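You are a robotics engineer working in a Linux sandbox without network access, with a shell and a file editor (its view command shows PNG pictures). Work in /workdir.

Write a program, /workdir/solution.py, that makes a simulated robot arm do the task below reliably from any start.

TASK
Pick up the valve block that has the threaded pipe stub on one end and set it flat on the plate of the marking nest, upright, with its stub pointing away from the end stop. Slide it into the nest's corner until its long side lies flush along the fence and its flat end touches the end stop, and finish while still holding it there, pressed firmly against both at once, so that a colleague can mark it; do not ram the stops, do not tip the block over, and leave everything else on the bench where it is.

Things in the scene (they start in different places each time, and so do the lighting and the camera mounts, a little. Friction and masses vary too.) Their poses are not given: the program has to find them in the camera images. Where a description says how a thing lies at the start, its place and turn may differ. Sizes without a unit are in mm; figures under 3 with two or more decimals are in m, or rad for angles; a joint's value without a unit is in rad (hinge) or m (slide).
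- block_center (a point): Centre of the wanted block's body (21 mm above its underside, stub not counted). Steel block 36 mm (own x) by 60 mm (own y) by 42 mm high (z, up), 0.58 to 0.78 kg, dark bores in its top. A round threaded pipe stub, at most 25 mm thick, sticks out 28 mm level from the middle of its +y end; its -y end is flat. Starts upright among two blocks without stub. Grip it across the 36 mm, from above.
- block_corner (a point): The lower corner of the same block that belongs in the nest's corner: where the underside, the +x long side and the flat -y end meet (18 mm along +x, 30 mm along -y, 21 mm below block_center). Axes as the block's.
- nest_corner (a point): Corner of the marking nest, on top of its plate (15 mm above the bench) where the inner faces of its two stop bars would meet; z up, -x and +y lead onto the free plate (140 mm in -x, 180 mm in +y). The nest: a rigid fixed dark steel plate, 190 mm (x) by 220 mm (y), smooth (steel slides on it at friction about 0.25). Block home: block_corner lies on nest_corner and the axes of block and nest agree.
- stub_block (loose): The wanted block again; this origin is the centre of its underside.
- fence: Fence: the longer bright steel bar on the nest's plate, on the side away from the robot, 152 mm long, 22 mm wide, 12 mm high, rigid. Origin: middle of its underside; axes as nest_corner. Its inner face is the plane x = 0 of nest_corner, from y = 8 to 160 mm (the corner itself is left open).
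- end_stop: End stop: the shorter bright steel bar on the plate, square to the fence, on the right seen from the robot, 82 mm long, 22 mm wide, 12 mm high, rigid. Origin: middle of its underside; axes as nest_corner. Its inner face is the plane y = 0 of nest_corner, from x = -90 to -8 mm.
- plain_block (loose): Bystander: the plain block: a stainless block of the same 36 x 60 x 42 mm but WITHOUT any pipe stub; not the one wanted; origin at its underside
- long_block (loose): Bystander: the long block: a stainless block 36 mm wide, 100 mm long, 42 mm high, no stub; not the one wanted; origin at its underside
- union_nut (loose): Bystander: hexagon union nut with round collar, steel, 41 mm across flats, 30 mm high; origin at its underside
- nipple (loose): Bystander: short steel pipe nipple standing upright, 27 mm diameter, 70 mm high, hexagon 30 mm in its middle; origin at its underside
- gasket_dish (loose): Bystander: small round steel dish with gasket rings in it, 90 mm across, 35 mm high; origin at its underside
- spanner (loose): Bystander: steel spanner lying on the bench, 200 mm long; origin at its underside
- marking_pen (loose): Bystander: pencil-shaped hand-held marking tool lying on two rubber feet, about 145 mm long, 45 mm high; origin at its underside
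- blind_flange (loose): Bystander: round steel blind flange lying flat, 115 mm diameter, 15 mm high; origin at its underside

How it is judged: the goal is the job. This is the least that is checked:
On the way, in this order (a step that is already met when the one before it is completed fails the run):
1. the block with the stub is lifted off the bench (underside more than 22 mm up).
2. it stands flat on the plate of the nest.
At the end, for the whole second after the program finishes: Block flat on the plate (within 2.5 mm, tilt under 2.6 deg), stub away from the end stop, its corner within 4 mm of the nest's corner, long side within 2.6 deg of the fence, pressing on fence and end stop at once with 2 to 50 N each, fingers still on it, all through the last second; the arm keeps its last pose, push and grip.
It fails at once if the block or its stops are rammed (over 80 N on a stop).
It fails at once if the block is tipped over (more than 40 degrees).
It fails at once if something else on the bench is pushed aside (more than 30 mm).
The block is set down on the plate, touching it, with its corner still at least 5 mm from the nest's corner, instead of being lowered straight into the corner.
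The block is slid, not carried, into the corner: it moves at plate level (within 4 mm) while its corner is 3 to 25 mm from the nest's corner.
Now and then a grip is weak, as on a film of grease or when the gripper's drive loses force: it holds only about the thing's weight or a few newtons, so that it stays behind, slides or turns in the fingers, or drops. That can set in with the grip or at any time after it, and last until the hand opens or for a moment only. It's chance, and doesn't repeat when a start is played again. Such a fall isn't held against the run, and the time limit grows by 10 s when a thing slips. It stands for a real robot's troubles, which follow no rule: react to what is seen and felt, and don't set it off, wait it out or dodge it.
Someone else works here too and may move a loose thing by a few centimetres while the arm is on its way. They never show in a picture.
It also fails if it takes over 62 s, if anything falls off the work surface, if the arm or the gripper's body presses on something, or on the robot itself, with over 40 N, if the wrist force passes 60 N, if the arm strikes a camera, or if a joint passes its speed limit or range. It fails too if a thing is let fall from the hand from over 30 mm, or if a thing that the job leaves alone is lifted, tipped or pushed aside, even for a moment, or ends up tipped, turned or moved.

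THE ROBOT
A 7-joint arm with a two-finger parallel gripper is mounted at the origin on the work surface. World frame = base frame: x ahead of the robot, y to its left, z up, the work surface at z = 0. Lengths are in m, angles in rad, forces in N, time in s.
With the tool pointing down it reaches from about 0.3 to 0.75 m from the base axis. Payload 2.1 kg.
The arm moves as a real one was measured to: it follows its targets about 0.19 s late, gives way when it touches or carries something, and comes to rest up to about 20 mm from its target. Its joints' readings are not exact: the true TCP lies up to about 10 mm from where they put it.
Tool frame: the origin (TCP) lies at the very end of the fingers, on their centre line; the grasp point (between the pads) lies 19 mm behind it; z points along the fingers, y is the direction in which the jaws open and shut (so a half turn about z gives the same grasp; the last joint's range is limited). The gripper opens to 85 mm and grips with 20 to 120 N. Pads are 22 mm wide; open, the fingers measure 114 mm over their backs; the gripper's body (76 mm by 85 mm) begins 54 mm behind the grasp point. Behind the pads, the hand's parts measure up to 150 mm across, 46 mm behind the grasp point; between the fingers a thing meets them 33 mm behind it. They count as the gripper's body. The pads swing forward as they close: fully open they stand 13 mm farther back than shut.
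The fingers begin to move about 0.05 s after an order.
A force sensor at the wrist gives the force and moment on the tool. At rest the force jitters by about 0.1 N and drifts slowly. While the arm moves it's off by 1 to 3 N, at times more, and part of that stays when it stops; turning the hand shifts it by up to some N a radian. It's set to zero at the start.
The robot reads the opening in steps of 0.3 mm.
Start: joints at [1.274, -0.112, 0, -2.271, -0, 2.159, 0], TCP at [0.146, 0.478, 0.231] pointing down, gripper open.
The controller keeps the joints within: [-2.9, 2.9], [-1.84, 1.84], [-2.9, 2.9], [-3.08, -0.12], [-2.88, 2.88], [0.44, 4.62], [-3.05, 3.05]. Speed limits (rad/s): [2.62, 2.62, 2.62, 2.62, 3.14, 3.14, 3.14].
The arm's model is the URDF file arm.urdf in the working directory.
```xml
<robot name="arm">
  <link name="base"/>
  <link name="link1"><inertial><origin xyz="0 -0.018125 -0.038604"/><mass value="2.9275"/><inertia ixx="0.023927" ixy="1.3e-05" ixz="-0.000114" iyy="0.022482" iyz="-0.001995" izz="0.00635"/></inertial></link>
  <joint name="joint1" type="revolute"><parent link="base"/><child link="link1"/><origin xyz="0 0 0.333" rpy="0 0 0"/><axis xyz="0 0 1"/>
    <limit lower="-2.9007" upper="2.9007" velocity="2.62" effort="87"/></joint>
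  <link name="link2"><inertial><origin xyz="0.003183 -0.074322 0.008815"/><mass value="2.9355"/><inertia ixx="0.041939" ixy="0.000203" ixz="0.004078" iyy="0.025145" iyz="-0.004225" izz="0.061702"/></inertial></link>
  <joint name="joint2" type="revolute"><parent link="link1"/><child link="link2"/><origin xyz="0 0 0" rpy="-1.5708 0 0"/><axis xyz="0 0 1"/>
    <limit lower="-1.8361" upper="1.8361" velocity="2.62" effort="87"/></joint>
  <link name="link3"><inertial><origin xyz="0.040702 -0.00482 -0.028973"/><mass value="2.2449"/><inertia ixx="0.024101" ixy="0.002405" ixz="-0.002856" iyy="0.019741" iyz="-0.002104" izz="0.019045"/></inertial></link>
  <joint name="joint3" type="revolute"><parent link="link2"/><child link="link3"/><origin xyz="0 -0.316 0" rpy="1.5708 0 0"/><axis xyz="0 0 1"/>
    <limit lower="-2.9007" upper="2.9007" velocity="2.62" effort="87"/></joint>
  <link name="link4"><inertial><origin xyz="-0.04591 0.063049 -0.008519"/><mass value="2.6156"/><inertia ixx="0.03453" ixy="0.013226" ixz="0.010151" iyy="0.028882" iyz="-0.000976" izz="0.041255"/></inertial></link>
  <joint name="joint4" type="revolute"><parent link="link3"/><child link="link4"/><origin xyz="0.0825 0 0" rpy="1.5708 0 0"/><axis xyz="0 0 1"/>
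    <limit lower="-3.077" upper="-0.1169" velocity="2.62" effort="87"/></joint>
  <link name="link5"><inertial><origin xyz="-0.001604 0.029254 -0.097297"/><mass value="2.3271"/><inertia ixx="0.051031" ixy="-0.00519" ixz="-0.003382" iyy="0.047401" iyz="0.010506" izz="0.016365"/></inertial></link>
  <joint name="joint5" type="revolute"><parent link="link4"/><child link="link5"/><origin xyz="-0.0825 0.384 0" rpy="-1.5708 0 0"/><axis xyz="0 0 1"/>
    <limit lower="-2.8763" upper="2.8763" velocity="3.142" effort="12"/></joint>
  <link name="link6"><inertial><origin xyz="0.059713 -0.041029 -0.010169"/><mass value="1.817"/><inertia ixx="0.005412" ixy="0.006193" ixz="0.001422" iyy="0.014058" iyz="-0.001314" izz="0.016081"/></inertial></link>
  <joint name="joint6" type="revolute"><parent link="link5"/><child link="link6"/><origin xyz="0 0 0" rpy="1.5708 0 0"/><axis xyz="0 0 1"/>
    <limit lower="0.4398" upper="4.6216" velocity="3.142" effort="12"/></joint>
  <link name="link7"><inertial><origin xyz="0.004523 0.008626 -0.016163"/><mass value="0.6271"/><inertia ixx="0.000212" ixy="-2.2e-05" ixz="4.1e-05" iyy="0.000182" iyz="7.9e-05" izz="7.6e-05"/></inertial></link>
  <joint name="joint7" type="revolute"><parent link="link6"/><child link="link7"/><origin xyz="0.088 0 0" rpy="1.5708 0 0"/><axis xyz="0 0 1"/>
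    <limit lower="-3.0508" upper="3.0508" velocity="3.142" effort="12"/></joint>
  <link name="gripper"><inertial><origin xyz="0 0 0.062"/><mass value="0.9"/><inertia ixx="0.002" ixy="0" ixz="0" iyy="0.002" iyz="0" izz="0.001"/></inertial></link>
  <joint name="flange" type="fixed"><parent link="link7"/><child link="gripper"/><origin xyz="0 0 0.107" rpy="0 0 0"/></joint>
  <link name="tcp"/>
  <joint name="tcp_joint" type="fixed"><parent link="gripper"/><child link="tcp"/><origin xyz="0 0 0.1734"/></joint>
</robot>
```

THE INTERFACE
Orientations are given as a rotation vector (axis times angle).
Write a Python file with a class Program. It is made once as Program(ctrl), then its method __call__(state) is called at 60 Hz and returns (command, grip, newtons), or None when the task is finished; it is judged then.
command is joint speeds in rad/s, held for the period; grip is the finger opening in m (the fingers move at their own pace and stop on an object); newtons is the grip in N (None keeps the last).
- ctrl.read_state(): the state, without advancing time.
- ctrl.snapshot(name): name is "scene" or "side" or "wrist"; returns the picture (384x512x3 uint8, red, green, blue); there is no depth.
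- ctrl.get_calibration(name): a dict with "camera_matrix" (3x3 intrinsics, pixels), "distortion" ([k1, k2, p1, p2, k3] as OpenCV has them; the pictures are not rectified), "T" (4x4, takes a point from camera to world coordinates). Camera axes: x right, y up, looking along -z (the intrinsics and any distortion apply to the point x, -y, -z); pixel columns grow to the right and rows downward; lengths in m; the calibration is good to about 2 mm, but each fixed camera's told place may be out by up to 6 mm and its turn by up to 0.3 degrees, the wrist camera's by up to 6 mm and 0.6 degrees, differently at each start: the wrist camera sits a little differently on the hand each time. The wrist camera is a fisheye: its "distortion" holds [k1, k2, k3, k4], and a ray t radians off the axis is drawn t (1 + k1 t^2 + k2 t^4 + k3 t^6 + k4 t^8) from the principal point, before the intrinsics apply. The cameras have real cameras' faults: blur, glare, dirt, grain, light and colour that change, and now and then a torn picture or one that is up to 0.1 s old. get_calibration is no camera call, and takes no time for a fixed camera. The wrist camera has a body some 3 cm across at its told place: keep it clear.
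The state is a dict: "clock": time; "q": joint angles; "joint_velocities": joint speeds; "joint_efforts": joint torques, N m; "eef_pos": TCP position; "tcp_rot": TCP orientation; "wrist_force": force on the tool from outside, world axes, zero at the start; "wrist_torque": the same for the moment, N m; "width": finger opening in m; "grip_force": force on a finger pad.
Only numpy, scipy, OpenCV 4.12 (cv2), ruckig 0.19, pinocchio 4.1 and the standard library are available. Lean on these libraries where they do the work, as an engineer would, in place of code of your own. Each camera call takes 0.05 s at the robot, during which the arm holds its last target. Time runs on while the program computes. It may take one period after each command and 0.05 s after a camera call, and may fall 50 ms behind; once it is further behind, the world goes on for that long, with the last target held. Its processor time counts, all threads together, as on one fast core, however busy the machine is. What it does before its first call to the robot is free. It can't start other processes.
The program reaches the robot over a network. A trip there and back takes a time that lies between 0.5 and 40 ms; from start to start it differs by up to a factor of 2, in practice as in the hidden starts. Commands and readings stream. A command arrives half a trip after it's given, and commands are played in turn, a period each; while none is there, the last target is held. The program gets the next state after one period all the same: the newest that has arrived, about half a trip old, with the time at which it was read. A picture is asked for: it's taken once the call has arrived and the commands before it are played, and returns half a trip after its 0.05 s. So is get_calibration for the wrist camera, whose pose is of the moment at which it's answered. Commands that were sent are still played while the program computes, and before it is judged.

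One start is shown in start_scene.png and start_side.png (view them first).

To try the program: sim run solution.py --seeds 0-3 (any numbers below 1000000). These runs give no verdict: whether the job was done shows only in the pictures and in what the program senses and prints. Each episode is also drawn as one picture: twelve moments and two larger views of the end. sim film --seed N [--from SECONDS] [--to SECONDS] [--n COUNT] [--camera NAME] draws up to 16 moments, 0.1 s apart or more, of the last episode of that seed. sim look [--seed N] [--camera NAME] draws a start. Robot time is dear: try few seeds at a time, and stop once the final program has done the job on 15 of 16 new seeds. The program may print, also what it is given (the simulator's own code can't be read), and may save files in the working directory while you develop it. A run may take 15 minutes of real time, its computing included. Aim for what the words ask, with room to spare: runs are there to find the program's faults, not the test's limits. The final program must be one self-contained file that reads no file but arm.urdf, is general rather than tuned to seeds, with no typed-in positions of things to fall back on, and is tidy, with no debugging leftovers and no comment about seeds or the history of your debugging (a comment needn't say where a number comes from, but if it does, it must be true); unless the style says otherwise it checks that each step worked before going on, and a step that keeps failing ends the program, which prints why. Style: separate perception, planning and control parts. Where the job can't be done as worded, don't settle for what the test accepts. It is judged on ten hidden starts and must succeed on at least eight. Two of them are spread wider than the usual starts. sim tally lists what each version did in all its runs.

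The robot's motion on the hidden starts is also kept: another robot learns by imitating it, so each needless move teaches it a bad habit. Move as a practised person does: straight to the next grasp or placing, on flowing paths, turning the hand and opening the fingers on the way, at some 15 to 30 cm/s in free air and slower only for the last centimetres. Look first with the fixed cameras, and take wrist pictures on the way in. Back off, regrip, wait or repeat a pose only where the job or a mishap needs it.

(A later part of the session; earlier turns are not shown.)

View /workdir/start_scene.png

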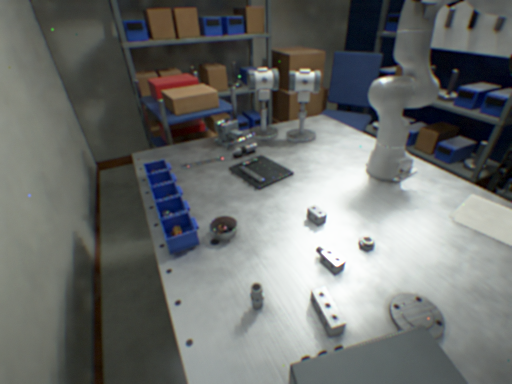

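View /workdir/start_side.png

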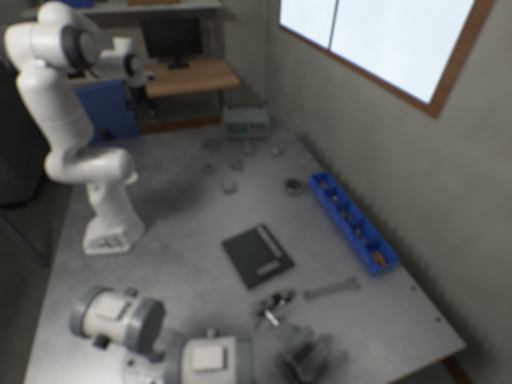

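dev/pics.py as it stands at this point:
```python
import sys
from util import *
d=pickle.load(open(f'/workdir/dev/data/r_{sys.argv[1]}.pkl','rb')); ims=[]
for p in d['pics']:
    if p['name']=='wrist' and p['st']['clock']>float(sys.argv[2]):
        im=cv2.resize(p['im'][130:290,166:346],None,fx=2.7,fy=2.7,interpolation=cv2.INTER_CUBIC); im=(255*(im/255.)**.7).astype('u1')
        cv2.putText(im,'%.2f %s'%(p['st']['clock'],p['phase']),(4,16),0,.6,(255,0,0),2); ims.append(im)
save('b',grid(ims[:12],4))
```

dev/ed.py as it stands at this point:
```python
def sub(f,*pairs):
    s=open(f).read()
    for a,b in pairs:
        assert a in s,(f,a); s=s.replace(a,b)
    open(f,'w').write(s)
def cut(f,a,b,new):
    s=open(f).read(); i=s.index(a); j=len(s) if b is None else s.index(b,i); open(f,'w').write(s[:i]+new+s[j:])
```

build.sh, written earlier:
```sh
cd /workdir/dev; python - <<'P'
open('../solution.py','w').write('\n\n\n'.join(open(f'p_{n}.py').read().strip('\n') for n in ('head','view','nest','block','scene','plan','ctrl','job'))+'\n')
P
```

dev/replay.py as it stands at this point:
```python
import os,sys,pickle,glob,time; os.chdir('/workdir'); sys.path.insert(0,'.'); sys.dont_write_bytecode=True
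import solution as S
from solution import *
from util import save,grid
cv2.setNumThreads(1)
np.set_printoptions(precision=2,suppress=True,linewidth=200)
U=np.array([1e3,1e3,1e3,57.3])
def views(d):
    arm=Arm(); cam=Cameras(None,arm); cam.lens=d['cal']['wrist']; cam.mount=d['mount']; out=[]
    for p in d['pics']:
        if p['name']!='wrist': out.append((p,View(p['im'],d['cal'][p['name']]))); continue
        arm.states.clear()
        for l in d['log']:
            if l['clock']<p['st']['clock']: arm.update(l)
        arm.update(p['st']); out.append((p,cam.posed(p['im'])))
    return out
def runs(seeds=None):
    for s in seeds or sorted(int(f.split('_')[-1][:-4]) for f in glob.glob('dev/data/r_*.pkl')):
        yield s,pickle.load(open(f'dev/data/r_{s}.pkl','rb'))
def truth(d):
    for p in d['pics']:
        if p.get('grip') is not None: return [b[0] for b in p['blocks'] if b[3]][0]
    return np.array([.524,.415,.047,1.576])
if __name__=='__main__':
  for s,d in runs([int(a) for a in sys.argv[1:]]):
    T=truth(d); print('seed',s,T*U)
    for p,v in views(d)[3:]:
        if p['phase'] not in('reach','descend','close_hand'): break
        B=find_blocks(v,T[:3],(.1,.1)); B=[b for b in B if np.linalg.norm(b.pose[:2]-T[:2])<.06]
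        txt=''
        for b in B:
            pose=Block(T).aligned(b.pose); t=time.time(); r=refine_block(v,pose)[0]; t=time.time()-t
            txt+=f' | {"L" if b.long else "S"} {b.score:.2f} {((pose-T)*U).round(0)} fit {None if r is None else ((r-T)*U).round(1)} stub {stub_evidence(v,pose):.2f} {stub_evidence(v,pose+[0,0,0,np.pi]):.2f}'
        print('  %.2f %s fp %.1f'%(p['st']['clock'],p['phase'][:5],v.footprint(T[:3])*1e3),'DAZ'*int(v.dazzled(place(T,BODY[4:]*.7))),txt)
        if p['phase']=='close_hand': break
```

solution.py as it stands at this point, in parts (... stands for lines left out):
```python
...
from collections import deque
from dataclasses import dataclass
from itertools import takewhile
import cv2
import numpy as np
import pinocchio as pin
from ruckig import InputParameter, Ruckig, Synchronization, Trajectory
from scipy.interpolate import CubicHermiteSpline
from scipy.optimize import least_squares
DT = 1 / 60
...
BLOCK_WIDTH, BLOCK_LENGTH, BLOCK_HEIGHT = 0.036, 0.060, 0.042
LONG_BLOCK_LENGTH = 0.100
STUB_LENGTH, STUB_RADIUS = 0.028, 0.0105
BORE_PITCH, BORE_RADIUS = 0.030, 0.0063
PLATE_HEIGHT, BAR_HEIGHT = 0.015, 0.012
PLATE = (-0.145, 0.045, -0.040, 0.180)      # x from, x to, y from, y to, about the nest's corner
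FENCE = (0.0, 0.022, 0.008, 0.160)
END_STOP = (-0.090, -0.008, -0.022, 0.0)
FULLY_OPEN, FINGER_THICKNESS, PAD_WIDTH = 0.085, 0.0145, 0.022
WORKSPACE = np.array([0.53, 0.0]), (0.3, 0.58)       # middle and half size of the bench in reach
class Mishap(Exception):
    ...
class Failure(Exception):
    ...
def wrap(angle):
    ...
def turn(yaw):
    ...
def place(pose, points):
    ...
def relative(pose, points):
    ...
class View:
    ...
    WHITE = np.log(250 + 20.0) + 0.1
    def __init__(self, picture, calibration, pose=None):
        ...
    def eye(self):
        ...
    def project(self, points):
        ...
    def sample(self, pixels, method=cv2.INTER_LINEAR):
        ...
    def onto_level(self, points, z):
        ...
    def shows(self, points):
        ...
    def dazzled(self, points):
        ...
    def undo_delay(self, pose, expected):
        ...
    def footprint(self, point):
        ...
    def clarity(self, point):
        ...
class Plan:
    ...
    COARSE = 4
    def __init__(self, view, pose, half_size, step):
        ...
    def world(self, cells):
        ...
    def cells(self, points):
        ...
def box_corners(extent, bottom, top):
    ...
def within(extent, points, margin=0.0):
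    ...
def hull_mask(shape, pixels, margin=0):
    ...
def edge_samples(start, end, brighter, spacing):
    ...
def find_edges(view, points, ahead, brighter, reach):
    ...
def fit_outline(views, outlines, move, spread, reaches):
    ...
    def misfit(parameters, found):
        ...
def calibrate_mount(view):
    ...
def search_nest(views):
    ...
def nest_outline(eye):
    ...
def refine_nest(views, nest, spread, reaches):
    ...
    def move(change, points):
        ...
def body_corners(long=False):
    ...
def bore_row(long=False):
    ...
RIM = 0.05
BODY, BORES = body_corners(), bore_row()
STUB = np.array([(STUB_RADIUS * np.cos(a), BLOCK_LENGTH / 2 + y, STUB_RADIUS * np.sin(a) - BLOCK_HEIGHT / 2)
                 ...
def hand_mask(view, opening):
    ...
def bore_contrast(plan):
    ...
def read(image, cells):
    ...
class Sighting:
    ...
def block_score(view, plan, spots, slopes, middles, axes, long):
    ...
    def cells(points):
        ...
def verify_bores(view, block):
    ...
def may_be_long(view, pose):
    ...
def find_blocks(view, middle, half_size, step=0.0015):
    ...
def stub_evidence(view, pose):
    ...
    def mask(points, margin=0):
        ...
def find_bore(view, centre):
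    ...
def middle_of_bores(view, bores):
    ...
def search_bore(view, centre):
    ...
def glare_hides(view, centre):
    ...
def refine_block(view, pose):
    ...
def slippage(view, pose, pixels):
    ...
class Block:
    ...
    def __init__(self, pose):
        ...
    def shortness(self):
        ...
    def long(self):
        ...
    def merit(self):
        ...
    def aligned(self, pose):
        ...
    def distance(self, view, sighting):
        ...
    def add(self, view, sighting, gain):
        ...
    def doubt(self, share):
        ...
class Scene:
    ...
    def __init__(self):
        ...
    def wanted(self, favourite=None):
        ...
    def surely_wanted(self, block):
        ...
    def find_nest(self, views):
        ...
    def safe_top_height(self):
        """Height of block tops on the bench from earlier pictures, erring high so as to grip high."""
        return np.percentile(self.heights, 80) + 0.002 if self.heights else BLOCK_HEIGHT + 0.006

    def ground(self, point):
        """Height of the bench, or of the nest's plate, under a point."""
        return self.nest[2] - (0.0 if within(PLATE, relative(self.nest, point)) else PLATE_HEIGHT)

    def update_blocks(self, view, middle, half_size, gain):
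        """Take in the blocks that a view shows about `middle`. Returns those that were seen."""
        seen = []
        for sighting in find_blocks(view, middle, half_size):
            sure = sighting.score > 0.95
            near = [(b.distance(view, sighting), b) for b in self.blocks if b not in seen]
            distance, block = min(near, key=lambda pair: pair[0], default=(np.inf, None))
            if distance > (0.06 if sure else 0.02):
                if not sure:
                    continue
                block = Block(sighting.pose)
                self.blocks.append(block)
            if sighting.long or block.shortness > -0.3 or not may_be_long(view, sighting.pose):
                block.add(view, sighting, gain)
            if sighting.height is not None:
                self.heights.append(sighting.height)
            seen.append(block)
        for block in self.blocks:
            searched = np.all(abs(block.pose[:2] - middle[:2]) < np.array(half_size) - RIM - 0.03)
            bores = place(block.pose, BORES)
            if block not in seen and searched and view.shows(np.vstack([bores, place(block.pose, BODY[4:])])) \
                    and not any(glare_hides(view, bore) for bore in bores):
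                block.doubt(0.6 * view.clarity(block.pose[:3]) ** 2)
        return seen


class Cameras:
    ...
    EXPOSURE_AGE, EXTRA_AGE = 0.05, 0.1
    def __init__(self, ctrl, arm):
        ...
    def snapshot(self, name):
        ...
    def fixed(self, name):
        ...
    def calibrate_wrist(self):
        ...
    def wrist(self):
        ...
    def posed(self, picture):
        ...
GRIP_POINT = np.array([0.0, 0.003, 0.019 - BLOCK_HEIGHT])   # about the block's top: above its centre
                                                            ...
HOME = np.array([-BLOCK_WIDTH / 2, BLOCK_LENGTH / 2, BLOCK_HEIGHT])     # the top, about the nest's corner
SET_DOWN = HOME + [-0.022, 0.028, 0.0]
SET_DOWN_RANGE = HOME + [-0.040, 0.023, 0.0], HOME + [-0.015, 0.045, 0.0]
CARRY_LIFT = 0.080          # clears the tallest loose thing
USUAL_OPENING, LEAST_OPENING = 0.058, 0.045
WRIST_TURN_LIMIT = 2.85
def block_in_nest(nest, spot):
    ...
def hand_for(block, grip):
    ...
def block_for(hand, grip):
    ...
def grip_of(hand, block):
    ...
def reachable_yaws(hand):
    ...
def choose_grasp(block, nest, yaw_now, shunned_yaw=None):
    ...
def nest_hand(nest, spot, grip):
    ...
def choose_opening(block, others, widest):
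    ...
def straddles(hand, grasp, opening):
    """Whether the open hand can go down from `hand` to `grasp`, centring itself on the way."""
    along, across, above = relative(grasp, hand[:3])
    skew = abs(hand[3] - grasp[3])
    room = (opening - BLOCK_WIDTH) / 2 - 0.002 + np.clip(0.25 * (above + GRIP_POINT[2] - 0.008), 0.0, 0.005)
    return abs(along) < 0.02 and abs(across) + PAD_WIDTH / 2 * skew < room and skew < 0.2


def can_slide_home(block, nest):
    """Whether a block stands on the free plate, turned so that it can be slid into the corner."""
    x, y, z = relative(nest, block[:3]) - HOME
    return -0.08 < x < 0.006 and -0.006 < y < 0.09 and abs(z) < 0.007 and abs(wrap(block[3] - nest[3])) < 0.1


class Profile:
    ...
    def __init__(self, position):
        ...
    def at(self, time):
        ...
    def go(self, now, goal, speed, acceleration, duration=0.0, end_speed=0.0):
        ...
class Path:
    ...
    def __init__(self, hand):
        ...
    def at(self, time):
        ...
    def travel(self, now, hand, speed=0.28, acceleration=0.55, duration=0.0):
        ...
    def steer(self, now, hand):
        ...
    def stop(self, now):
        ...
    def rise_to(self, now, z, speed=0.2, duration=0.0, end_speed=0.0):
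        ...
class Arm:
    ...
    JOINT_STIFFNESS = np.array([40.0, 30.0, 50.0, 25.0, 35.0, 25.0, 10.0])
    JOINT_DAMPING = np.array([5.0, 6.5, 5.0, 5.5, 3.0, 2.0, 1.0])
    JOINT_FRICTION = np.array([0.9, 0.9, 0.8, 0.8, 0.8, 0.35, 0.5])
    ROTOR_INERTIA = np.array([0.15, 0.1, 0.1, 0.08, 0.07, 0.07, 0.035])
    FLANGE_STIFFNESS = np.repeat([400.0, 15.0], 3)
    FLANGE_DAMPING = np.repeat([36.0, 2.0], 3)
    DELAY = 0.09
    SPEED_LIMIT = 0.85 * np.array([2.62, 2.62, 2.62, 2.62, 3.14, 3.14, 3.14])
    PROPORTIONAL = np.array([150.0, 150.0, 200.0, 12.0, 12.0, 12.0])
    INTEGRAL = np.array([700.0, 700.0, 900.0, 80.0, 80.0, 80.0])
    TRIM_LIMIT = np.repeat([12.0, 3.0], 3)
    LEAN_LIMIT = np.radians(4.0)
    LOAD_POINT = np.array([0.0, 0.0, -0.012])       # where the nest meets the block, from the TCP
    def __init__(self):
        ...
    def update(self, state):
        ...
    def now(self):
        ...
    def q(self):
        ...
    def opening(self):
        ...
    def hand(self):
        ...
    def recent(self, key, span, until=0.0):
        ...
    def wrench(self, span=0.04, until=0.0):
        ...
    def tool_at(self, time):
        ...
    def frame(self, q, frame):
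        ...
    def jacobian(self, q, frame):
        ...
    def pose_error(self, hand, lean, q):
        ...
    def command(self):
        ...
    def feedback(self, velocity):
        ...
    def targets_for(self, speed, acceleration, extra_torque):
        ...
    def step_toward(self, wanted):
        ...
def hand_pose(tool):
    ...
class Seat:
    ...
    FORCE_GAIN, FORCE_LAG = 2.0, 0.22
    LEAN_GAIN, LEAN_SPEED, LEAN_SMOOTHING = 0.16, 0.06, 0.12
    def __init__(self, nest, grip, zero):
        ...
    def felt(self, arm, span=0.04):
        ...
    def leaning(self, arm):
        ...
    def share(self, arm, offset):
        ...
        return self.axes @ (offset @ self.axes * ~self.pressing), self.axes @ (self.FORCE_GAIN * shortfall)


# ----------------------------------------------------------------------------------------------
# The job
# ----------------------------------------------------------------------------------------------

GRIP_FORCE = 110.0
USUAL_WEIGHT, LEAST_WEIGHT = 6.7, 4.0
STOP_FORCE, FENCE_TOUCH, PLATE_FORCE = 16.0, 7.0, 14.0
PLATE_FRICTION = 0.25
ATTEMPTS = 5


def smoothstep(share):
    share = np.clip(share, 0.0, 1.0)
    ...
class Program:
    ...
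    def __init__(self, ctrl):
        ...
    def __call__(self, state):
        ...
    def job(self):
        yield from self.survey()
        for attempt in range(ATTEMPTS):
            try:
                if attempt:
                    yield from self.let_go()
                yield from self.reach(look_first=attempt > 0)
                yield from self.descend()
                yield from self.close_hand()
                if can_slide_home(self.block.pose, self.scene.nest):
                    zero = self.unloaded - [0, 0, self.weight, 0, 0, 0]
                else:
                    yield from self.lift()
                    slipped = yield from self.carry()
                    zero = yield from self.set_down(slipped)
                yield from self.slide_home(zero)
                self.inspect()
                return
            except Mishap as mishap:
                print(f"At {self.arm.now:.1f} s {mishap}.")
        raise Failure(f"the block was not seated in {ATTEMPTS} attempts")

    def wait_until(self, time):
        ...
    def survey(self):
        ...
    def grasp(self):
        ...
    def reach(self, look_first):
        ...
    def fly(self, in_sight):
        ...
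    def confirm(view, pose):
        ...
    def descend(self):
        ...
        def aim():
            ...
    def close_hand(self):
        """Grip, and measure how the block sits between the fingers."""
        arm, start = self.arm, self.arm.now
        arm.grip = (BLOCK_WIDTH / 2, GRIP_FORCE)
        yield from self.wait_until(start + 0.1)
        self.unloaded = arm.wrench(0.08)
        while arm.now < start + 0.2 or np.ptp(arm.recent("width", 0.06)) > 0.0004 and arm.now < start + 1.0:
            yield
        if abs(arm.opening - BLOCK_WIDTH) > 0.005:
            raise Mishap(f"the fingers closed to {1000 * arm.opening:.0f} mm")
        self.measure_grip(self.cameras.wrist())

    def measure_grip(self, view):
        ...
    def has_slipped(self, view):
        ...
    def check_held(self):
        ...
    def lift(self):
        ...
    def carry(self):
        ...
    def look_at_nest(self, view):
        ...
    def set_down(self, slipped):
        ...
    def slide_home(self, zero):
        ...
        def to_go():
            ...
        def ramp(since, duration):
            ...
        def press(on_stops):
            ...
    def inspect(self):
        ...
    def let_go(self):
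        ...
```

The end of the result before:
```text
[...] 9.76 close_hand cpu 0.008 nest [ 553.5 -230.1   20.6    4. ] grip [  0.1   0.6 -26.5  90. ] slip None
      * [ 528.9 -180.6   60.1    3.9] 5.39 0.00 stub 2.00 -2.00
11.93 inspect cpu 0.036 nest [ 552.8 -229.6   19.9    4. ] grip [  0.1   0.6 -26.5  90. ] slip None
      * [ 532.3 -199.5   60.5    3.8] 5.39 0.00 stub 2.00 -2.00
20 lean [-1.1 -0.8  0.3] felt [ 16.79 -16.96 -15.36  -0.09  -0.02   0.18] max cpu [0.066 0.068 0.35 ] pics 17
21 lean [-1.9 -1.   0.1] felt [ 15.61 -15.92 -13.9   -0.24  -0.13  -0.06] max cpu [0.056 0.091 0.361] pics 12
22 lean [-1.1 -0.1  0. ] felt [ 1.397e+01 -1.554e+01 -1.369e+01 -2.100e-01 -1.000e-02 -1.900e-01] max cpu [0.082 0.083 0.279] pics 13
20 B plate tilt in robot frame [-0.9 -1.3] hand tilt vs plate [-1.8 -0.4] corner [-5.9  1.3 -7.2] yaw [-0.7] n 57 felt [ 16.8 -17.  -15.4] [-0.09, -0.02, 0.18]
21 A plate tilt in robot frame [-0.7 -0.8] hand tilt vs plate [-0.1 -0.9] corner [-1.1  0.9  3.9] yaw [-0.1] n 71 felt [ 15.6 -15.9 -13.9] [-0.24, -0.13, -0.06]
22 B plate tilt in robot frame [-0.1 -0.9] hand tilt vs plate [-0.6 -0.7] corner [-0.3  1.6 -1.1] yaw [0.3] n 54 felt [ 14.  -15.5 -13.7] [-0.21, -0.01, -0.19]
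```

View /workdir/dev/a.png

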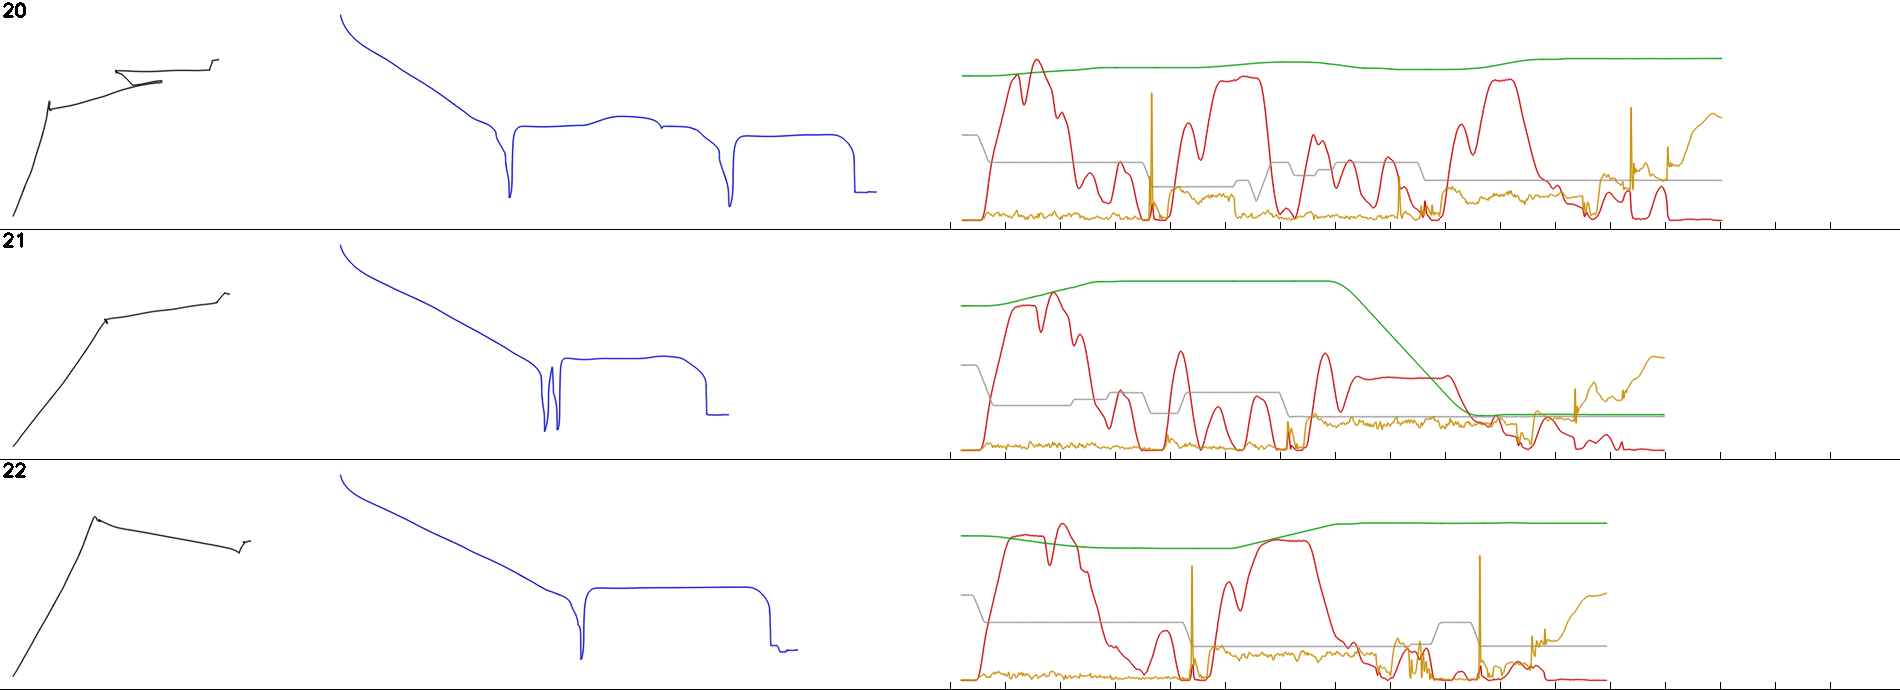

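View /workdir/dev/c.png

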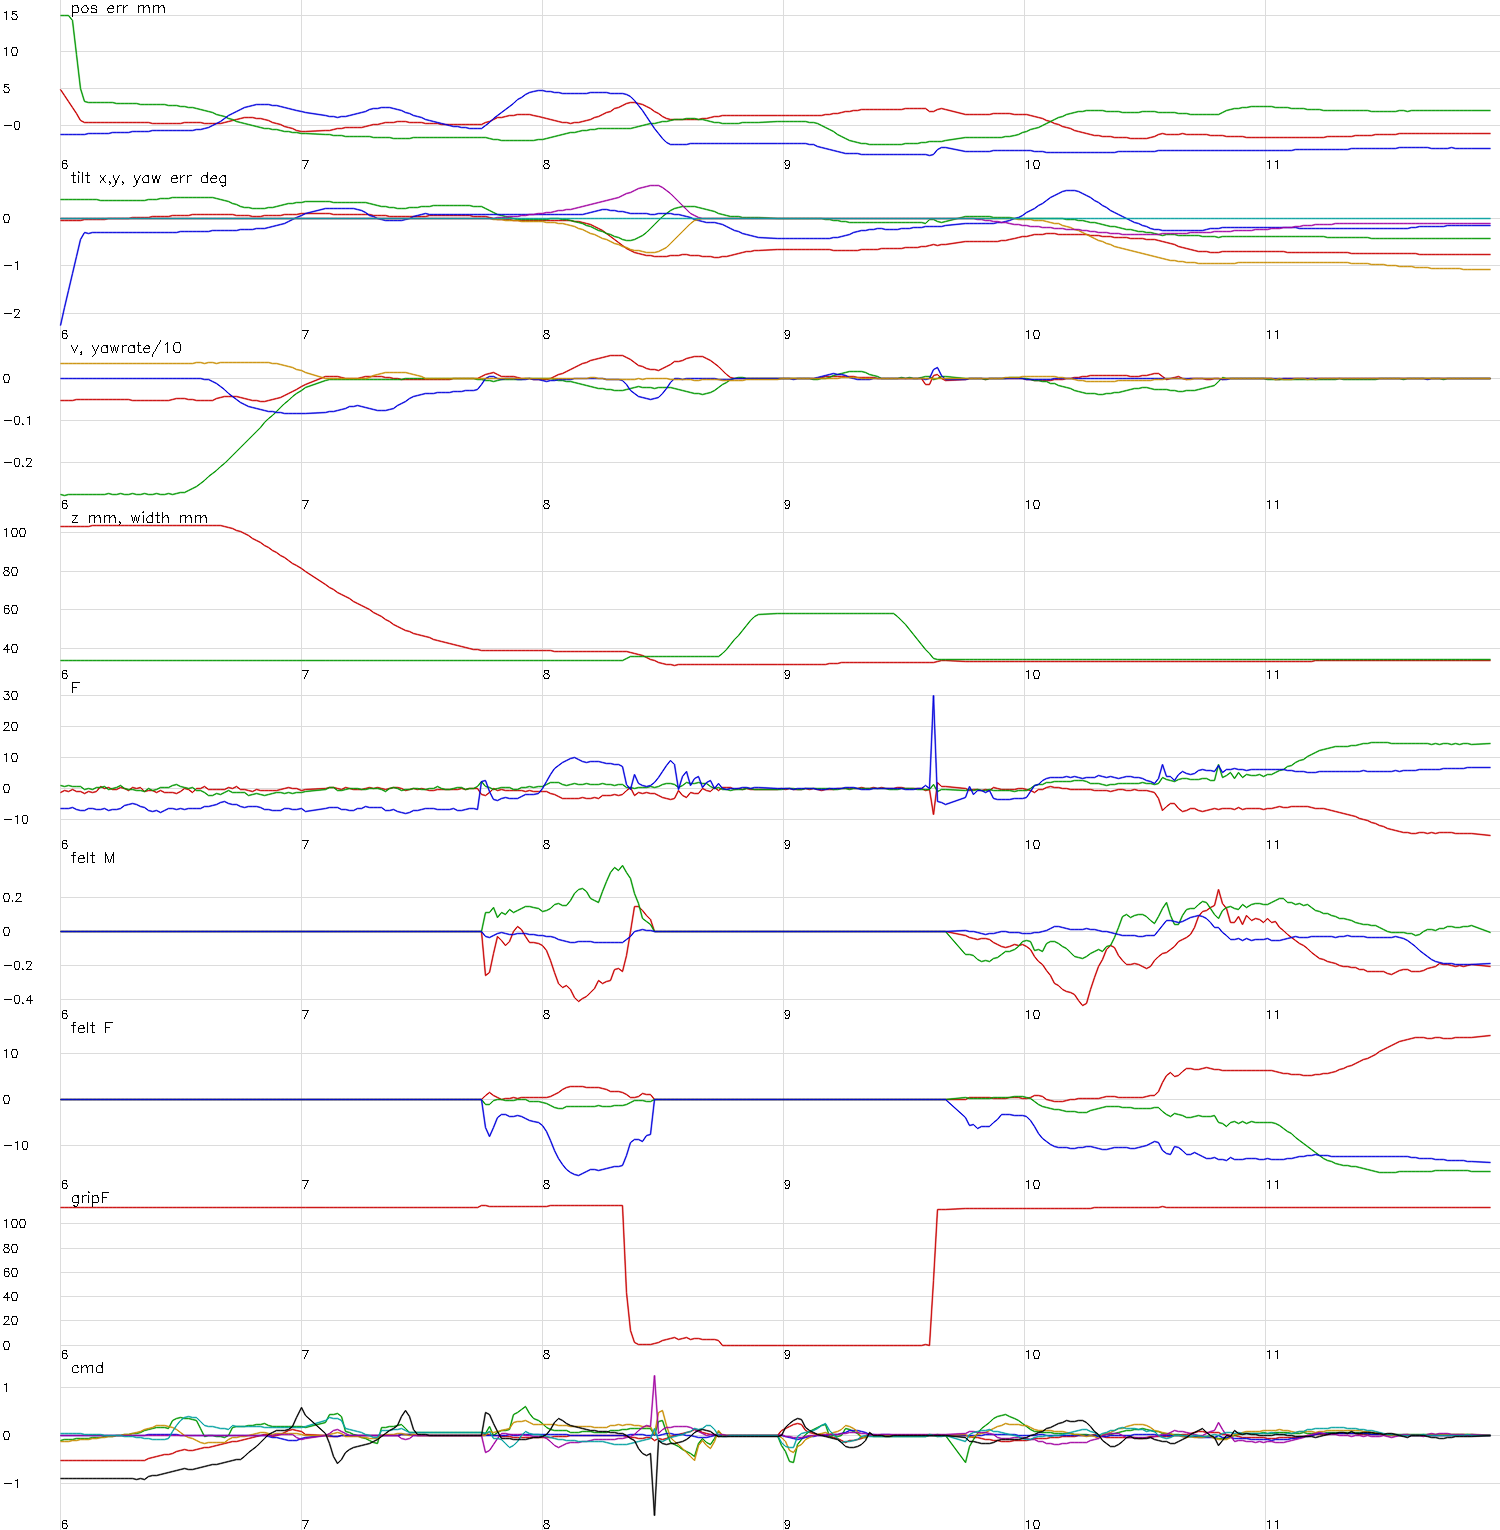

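```bash
cd /workdir/dev && export OMP_NUM_THREADS=1; python pics.py 20 3.5; python pl.py 20 5 14.5 | grep -vE '^[0-5]\.' | tail -42
```

View /workdir/dev/b.png

View /workdir/dev/a.png

```text
        [ 472.2  141.6   42.  -148.6] 3.52 0.00 stub -1.85 -2.00
      * [541.2 152.4  49.5  -3.1] 2.51 0.00 stub 0.80 -1.62
        [ 632.6  -21.1   49.5 -168.9] 0.26 0.60 stub -0.01 -0.24
        [341.7 247.9  42.  176.6] 0.04 0.00 stub -0.06 -0.07
        [ 470.8 -456.8   42.  -101.3] 0.02 0.00 stub -0.00 -0.00
        [506.2 -94.6  49.5  11.3] 0.00 0.51 stub 0.00 0.00
        [643.5 -84.6  49.5  13.8] 0.75 0.00 stub 0.46 -1.49
        [752.8  40.8  49.5 -36.3] 0.26 0.00 stub -0.10 -0.45
6.88 reach cpu 0.049 nest [ 619.4 -137.6   22.5    9.8] grip None slip None
        [ 634.8  182.3   42.  -167.7] 0.00 3.15 stub 0.00 0.00
        [ 472.2  141.6   42.  -148.6] 3.52 0.00 stub -1.85 -2.00
      * [548.9 161.9  49.5  -4.3] 2.87 0.00 stub 1.10 -2.00
        [ 630.6  -21.2   49.5 -168.8] 0.26 1.07 stub -0.01 -0.24
        [341.7 247.9  42.  176.6] 0.04 0.00 stub -0.06 -0.07
        [ 470.8 -456.8   42.  -101.3] 0.02 0.00 stub -0.00 -0.00
        [504.4 -83.6  49.5  11.3] 0.00 0.71 stub 0.00 0.00
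        [643.5 -84.6  49.5  13.8] 0.75 0.00 stub 0.46 -1.49
        [752.8  40.8  49.5 -36.3] 0.10 0.00 stub -0.04 -0.18
        [610.9 156.9  49.5 -60.6] 0.13 0.00 stub -0.07 -0.19
        [ 771.4   64.7   49.5 -159.5] 0.07 0.00 stub -0.02 -0.04
7.56 reach cpu 0.068 nest [ 619.4 -137.6   22.5    9.8] grip None slip None
        [ 634.8  182.3   42.  -167.7] 0.00 3.15 stub 0.00 0.00
        [ 470.2  140.9   49.5 -149.5] 4.49 0.00 stub -2.00 -2.00
      * [557.8 179.7  37.9  -6.5] 3.67 0.00 stub 1.75 -2.00
        [ 635.2  -35.3   49.5 -168.7] 0.26 1.68 stub -0.01 -0.24
        [341.7 247.9  42.  176.6] 0.02 0.00 stub -0.03 -0.04
        [ 470.8 -456.8   42.  -101.3] 0.02 0.00 stub -0.00 -0.00
        [504.4 -83.6  49.5  11.3] 0.00 0.71 stub 0.00 0.00
        [643.5 -84.6  49.5  13.8] 0.75 0.00 stub 0.46 -1.49
        [751.6  45.3  49.5 -32.3] 0.29 0.00 stub -0.11 -0.53
        [610.9 156.9  49.5 -60.6] 0.05 0.00 stub -0.03 -0.08
        [ 771.4   64.7   49.5 -159.5] 0.03 0.00 stub -0.01 -0.02
        [497.9 -14.3  49.5  10.4] 0.00 0.20 stub 0.00 0.00
8.04 descend cpu 0.008 nest [ 619.4 -137.6   22.5    9.8] grip None slip None
      * [556.9 180.7  38.4  -6.1] 3.67 0.00 stub 1.75 -2.00
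8.74 close_hand cpu 0.016 nest [ 619.4 -137.6   15.8    9.8] grip [ -4.2   4.9 -26.5  90. ] slip None
      * [560.6 178.2  42.8  -7.5] 3.67 0.00 stub 1.75 -2.00
10.82 carry cpu 0.037 nest [ 630.  -136.    17.2   11.2] grip [ -4.2   4.9 -26.5  90. ] slip None
      * [568.9 -87.   91.1  10.1] 3.67 0.00 stub 1.75 -2.00
14.03 inspect cpu 0.035 nest [ 629.2 -136.1   18.1   11.5] grip [ -4.2   4.9 -26.5  90. ] slip None
      * [ 599.7 -112.3   58.3   11.5] 3.67 0.00 stub 1.75 -2.00
cpu median 0.0
```

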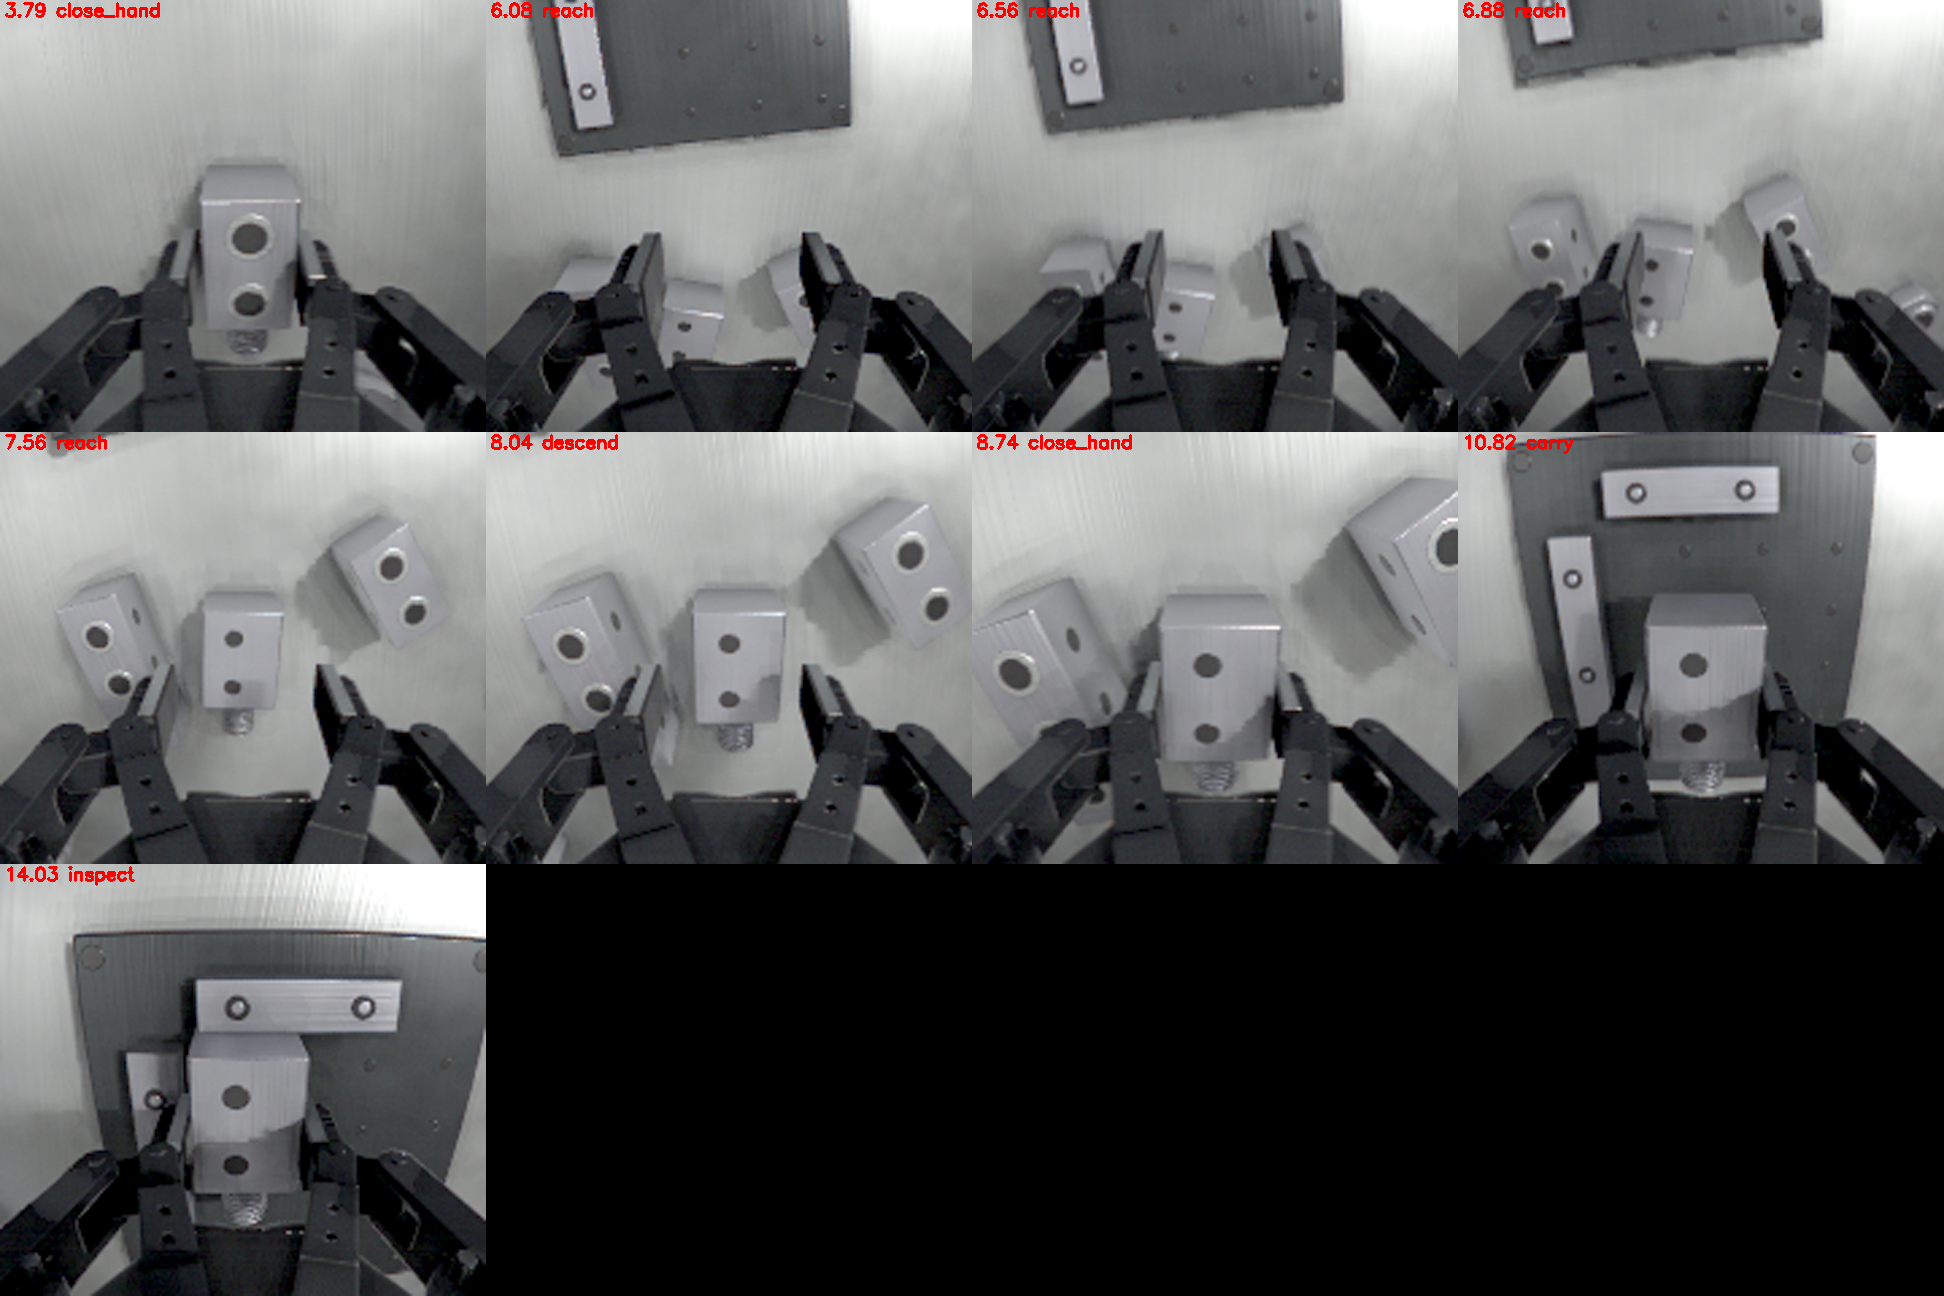

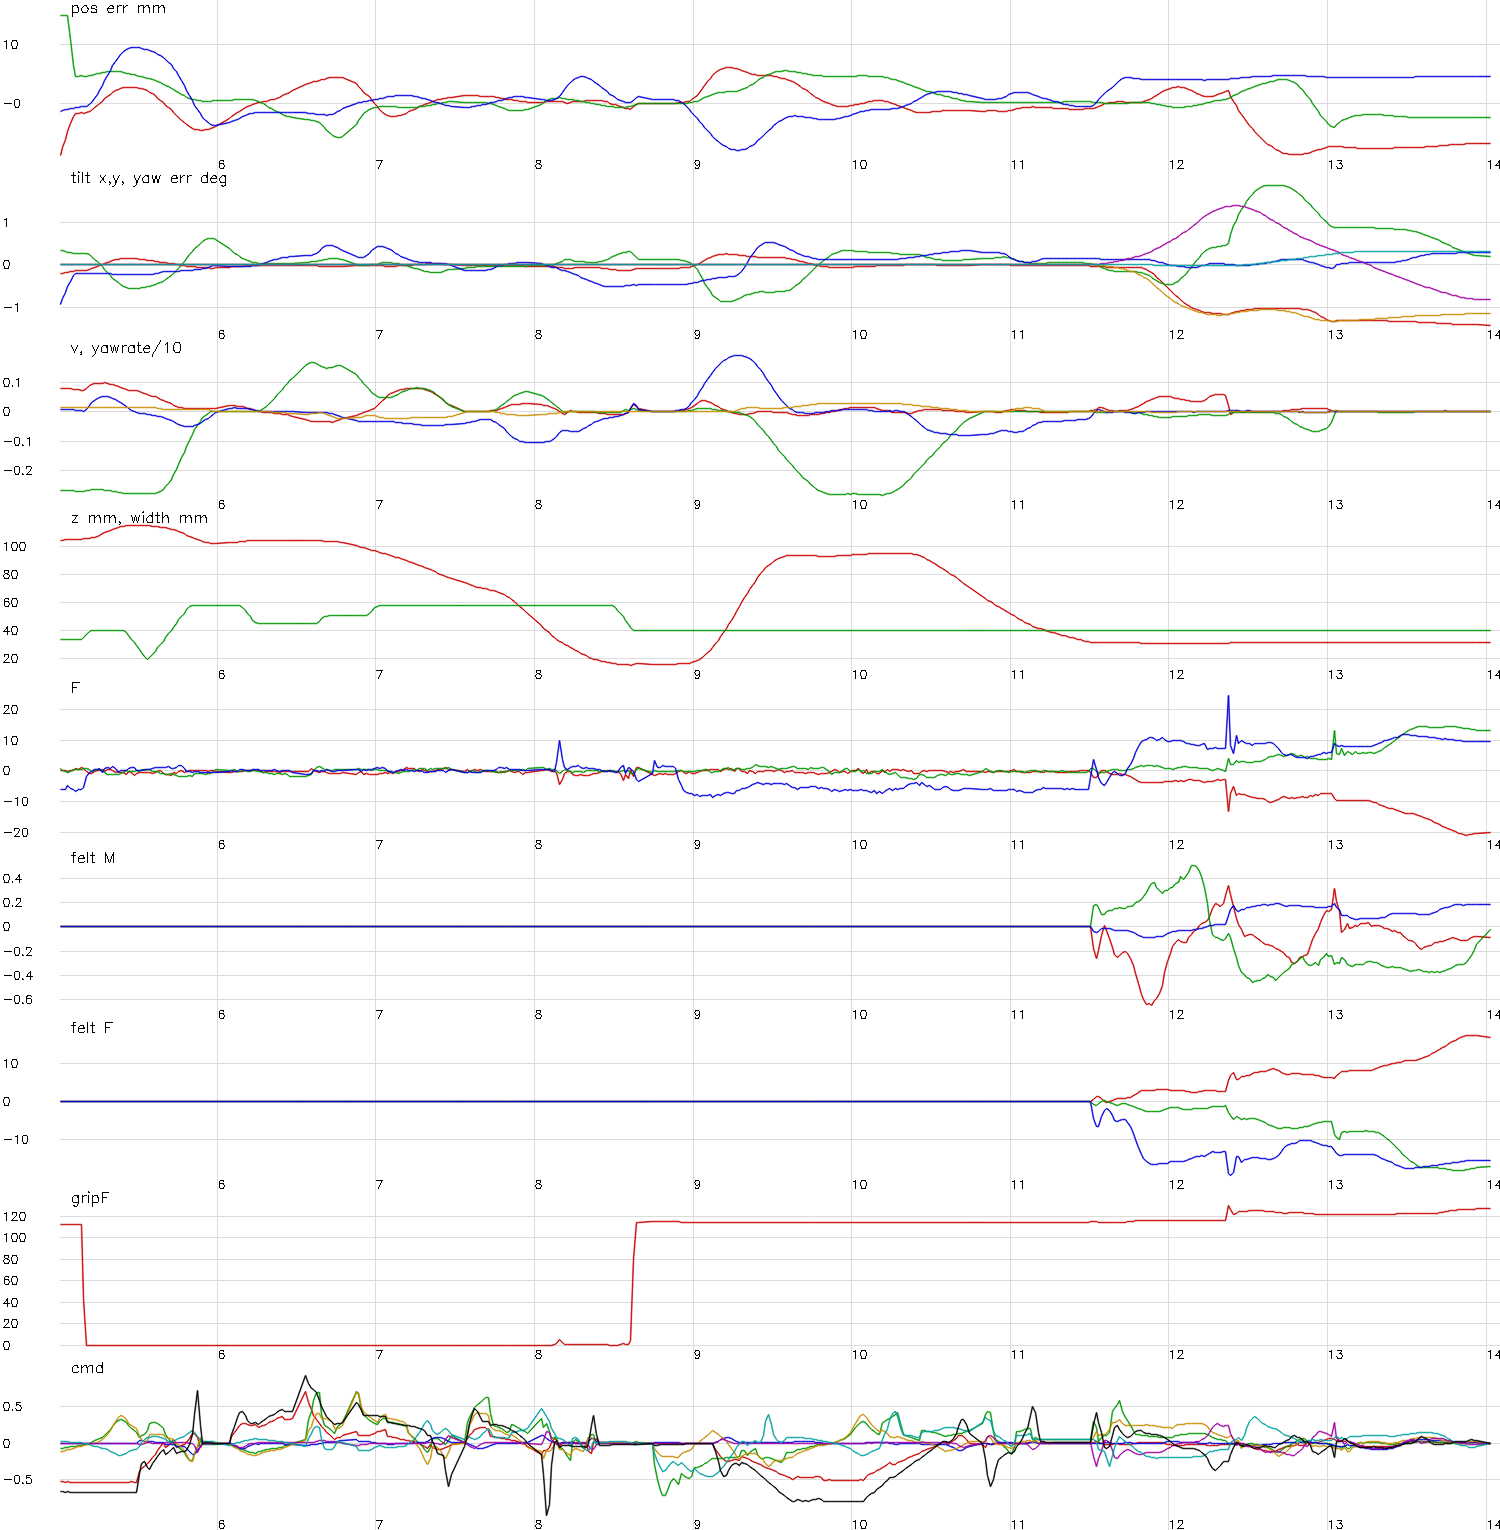

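```bash
cd /workdir/dev && export OMP_NUM_THREADS=1; python - <<'E'
import pickle,glob,numpy as np
for f in sorted(glob.glob('data/r_*.pkl'),key=lambda f:int(f[7:-4])):
    L=pickle.load(open(f,'rb'))['log']; w=np.array([l['width'] for l in L if l['phase'] in('carry','slide_home')])*1e3; g=np.array([l['grip_force'] for l in L if l['phase'] in('carry','slide_home','set_down')])
    if len(w): print(f[7:-4],'w %.1f..%.1f'%(w.min(),w.max()),'g %.0f'%g.min(),end=' | ')
E
python - <<'E'
from ed import *
sub('p_job.py',("""        if abs(arm.opening - BLOCK_WIDTH) > 0.005:
            raise Mishap(f"the fingers closed to {1000 * arm.opening:.0f} mm")
""","""        if abs(arm.opening + PAD_GIVE - BLOCK_HEIGHT) < 0.002:
            raise Failure("the block lies on its side, and cannot be stood up with a grip from above")
        if abs(arm.opening + PAD_GIVE - BLOCK_WIDTH) > 0.004:
            raise Mishap(f"the fingers closed to {1000 * arm.opening:.0f} mm")
"""),
("GRIP_FORCE = 110.0\n","GRIP_FORCE = 110.0\nPAD_GIVE = 0.002            # by which the opening reads less than the gripped width\n"))
sub('p_scene.py',("""                if not sure:
                    continue
""","""                if not sure or self.on_bar(view, sighting.pose[:3]):
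                    continue
"""),
("""    def update_blocks(""",'''    def on_bar(self, view, point):
        """Whether the sight line through the point ends on a stop bar, whose screws resemble bores."""
        local = relative(self.nest, view.onto_level(point, self.nest[2] + BAR_HEIGHT))
        return within(FENCE, local, 0.006) or within(END_STOP, local, 0.006)

    def update_blocks('''))
E
cd ..; sh dev/build.sh; awk 'length>120{print FILENAME": "FNR": "length}' solution.py; python -m pyflakes solution.py 2>&1 | head; python - <<'E'
import re,collections
s=open('/workdir/solution.py').read()
c=collections.Counter(re.findall(r'[A-Za-z_]\w*',s))
import ast
names=set()
for n in ast.walk(ast.parse(s)):
    if isinstance(n,(ast.FunctionDef,ast.ClassDef)): names.add(n.name)
    if isinstance(n,ast.Name) and isinstance(n.ctx,ast.Store): names.add(n.id)
    if isinstance(n,ast.Attribute) and isinstance(n.ctx,ast.Store): names.add(n.attr)
    if isinstance(n,ast.alias): names.add(n.asname or n.name)
print([n for n in names if c[n]<2])
E
```

```text
0 w 33.7..34.4 g 103 | 1 w 33.7..33.7 g 113 | 2 w 34.0..34.0 g 114 | 3 w 34.4..34.4 g 112 | 4 w 33.7..33.7 g 113 | 5 w 33.7..33.7 g 112 | 6 w 33.7..34.0 g 102 | 7 w 33.4..33.4 g 112 | 8 w 33.7..33.7 g 112 | 9 w 33.4..35.3 g 45 | 10 w 33.7..33.7 g 113 | 11 w 33.7..33.7 g 112 | 12 w 34.0..34.0 g 114 | 13 w 33.1..33.7 g 104 | 14 w 33.7..33.7 g 113 | 15 w 34.0..34.0 g 113 | 16 w 33.7..33.7 g 113 | 17 w 33.7..33.7 g 112 | 18 w 33.7..33.7 g 112 | 19 w 33.7..33.7 g 112 | 20 w 31.6..40.1 g 0 | 21 w 33.7..34.0 g 113 | 22 w 34.0..36.2 g 0 | ['current_position', 'minimum_duration', 'current_velocity', 'synchronization', 'max_acceleration', 'current_acceleration', '__call__', 'max_jerk', 'Program', 'target_position', 'max_velocity', 'target_velocity']
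```

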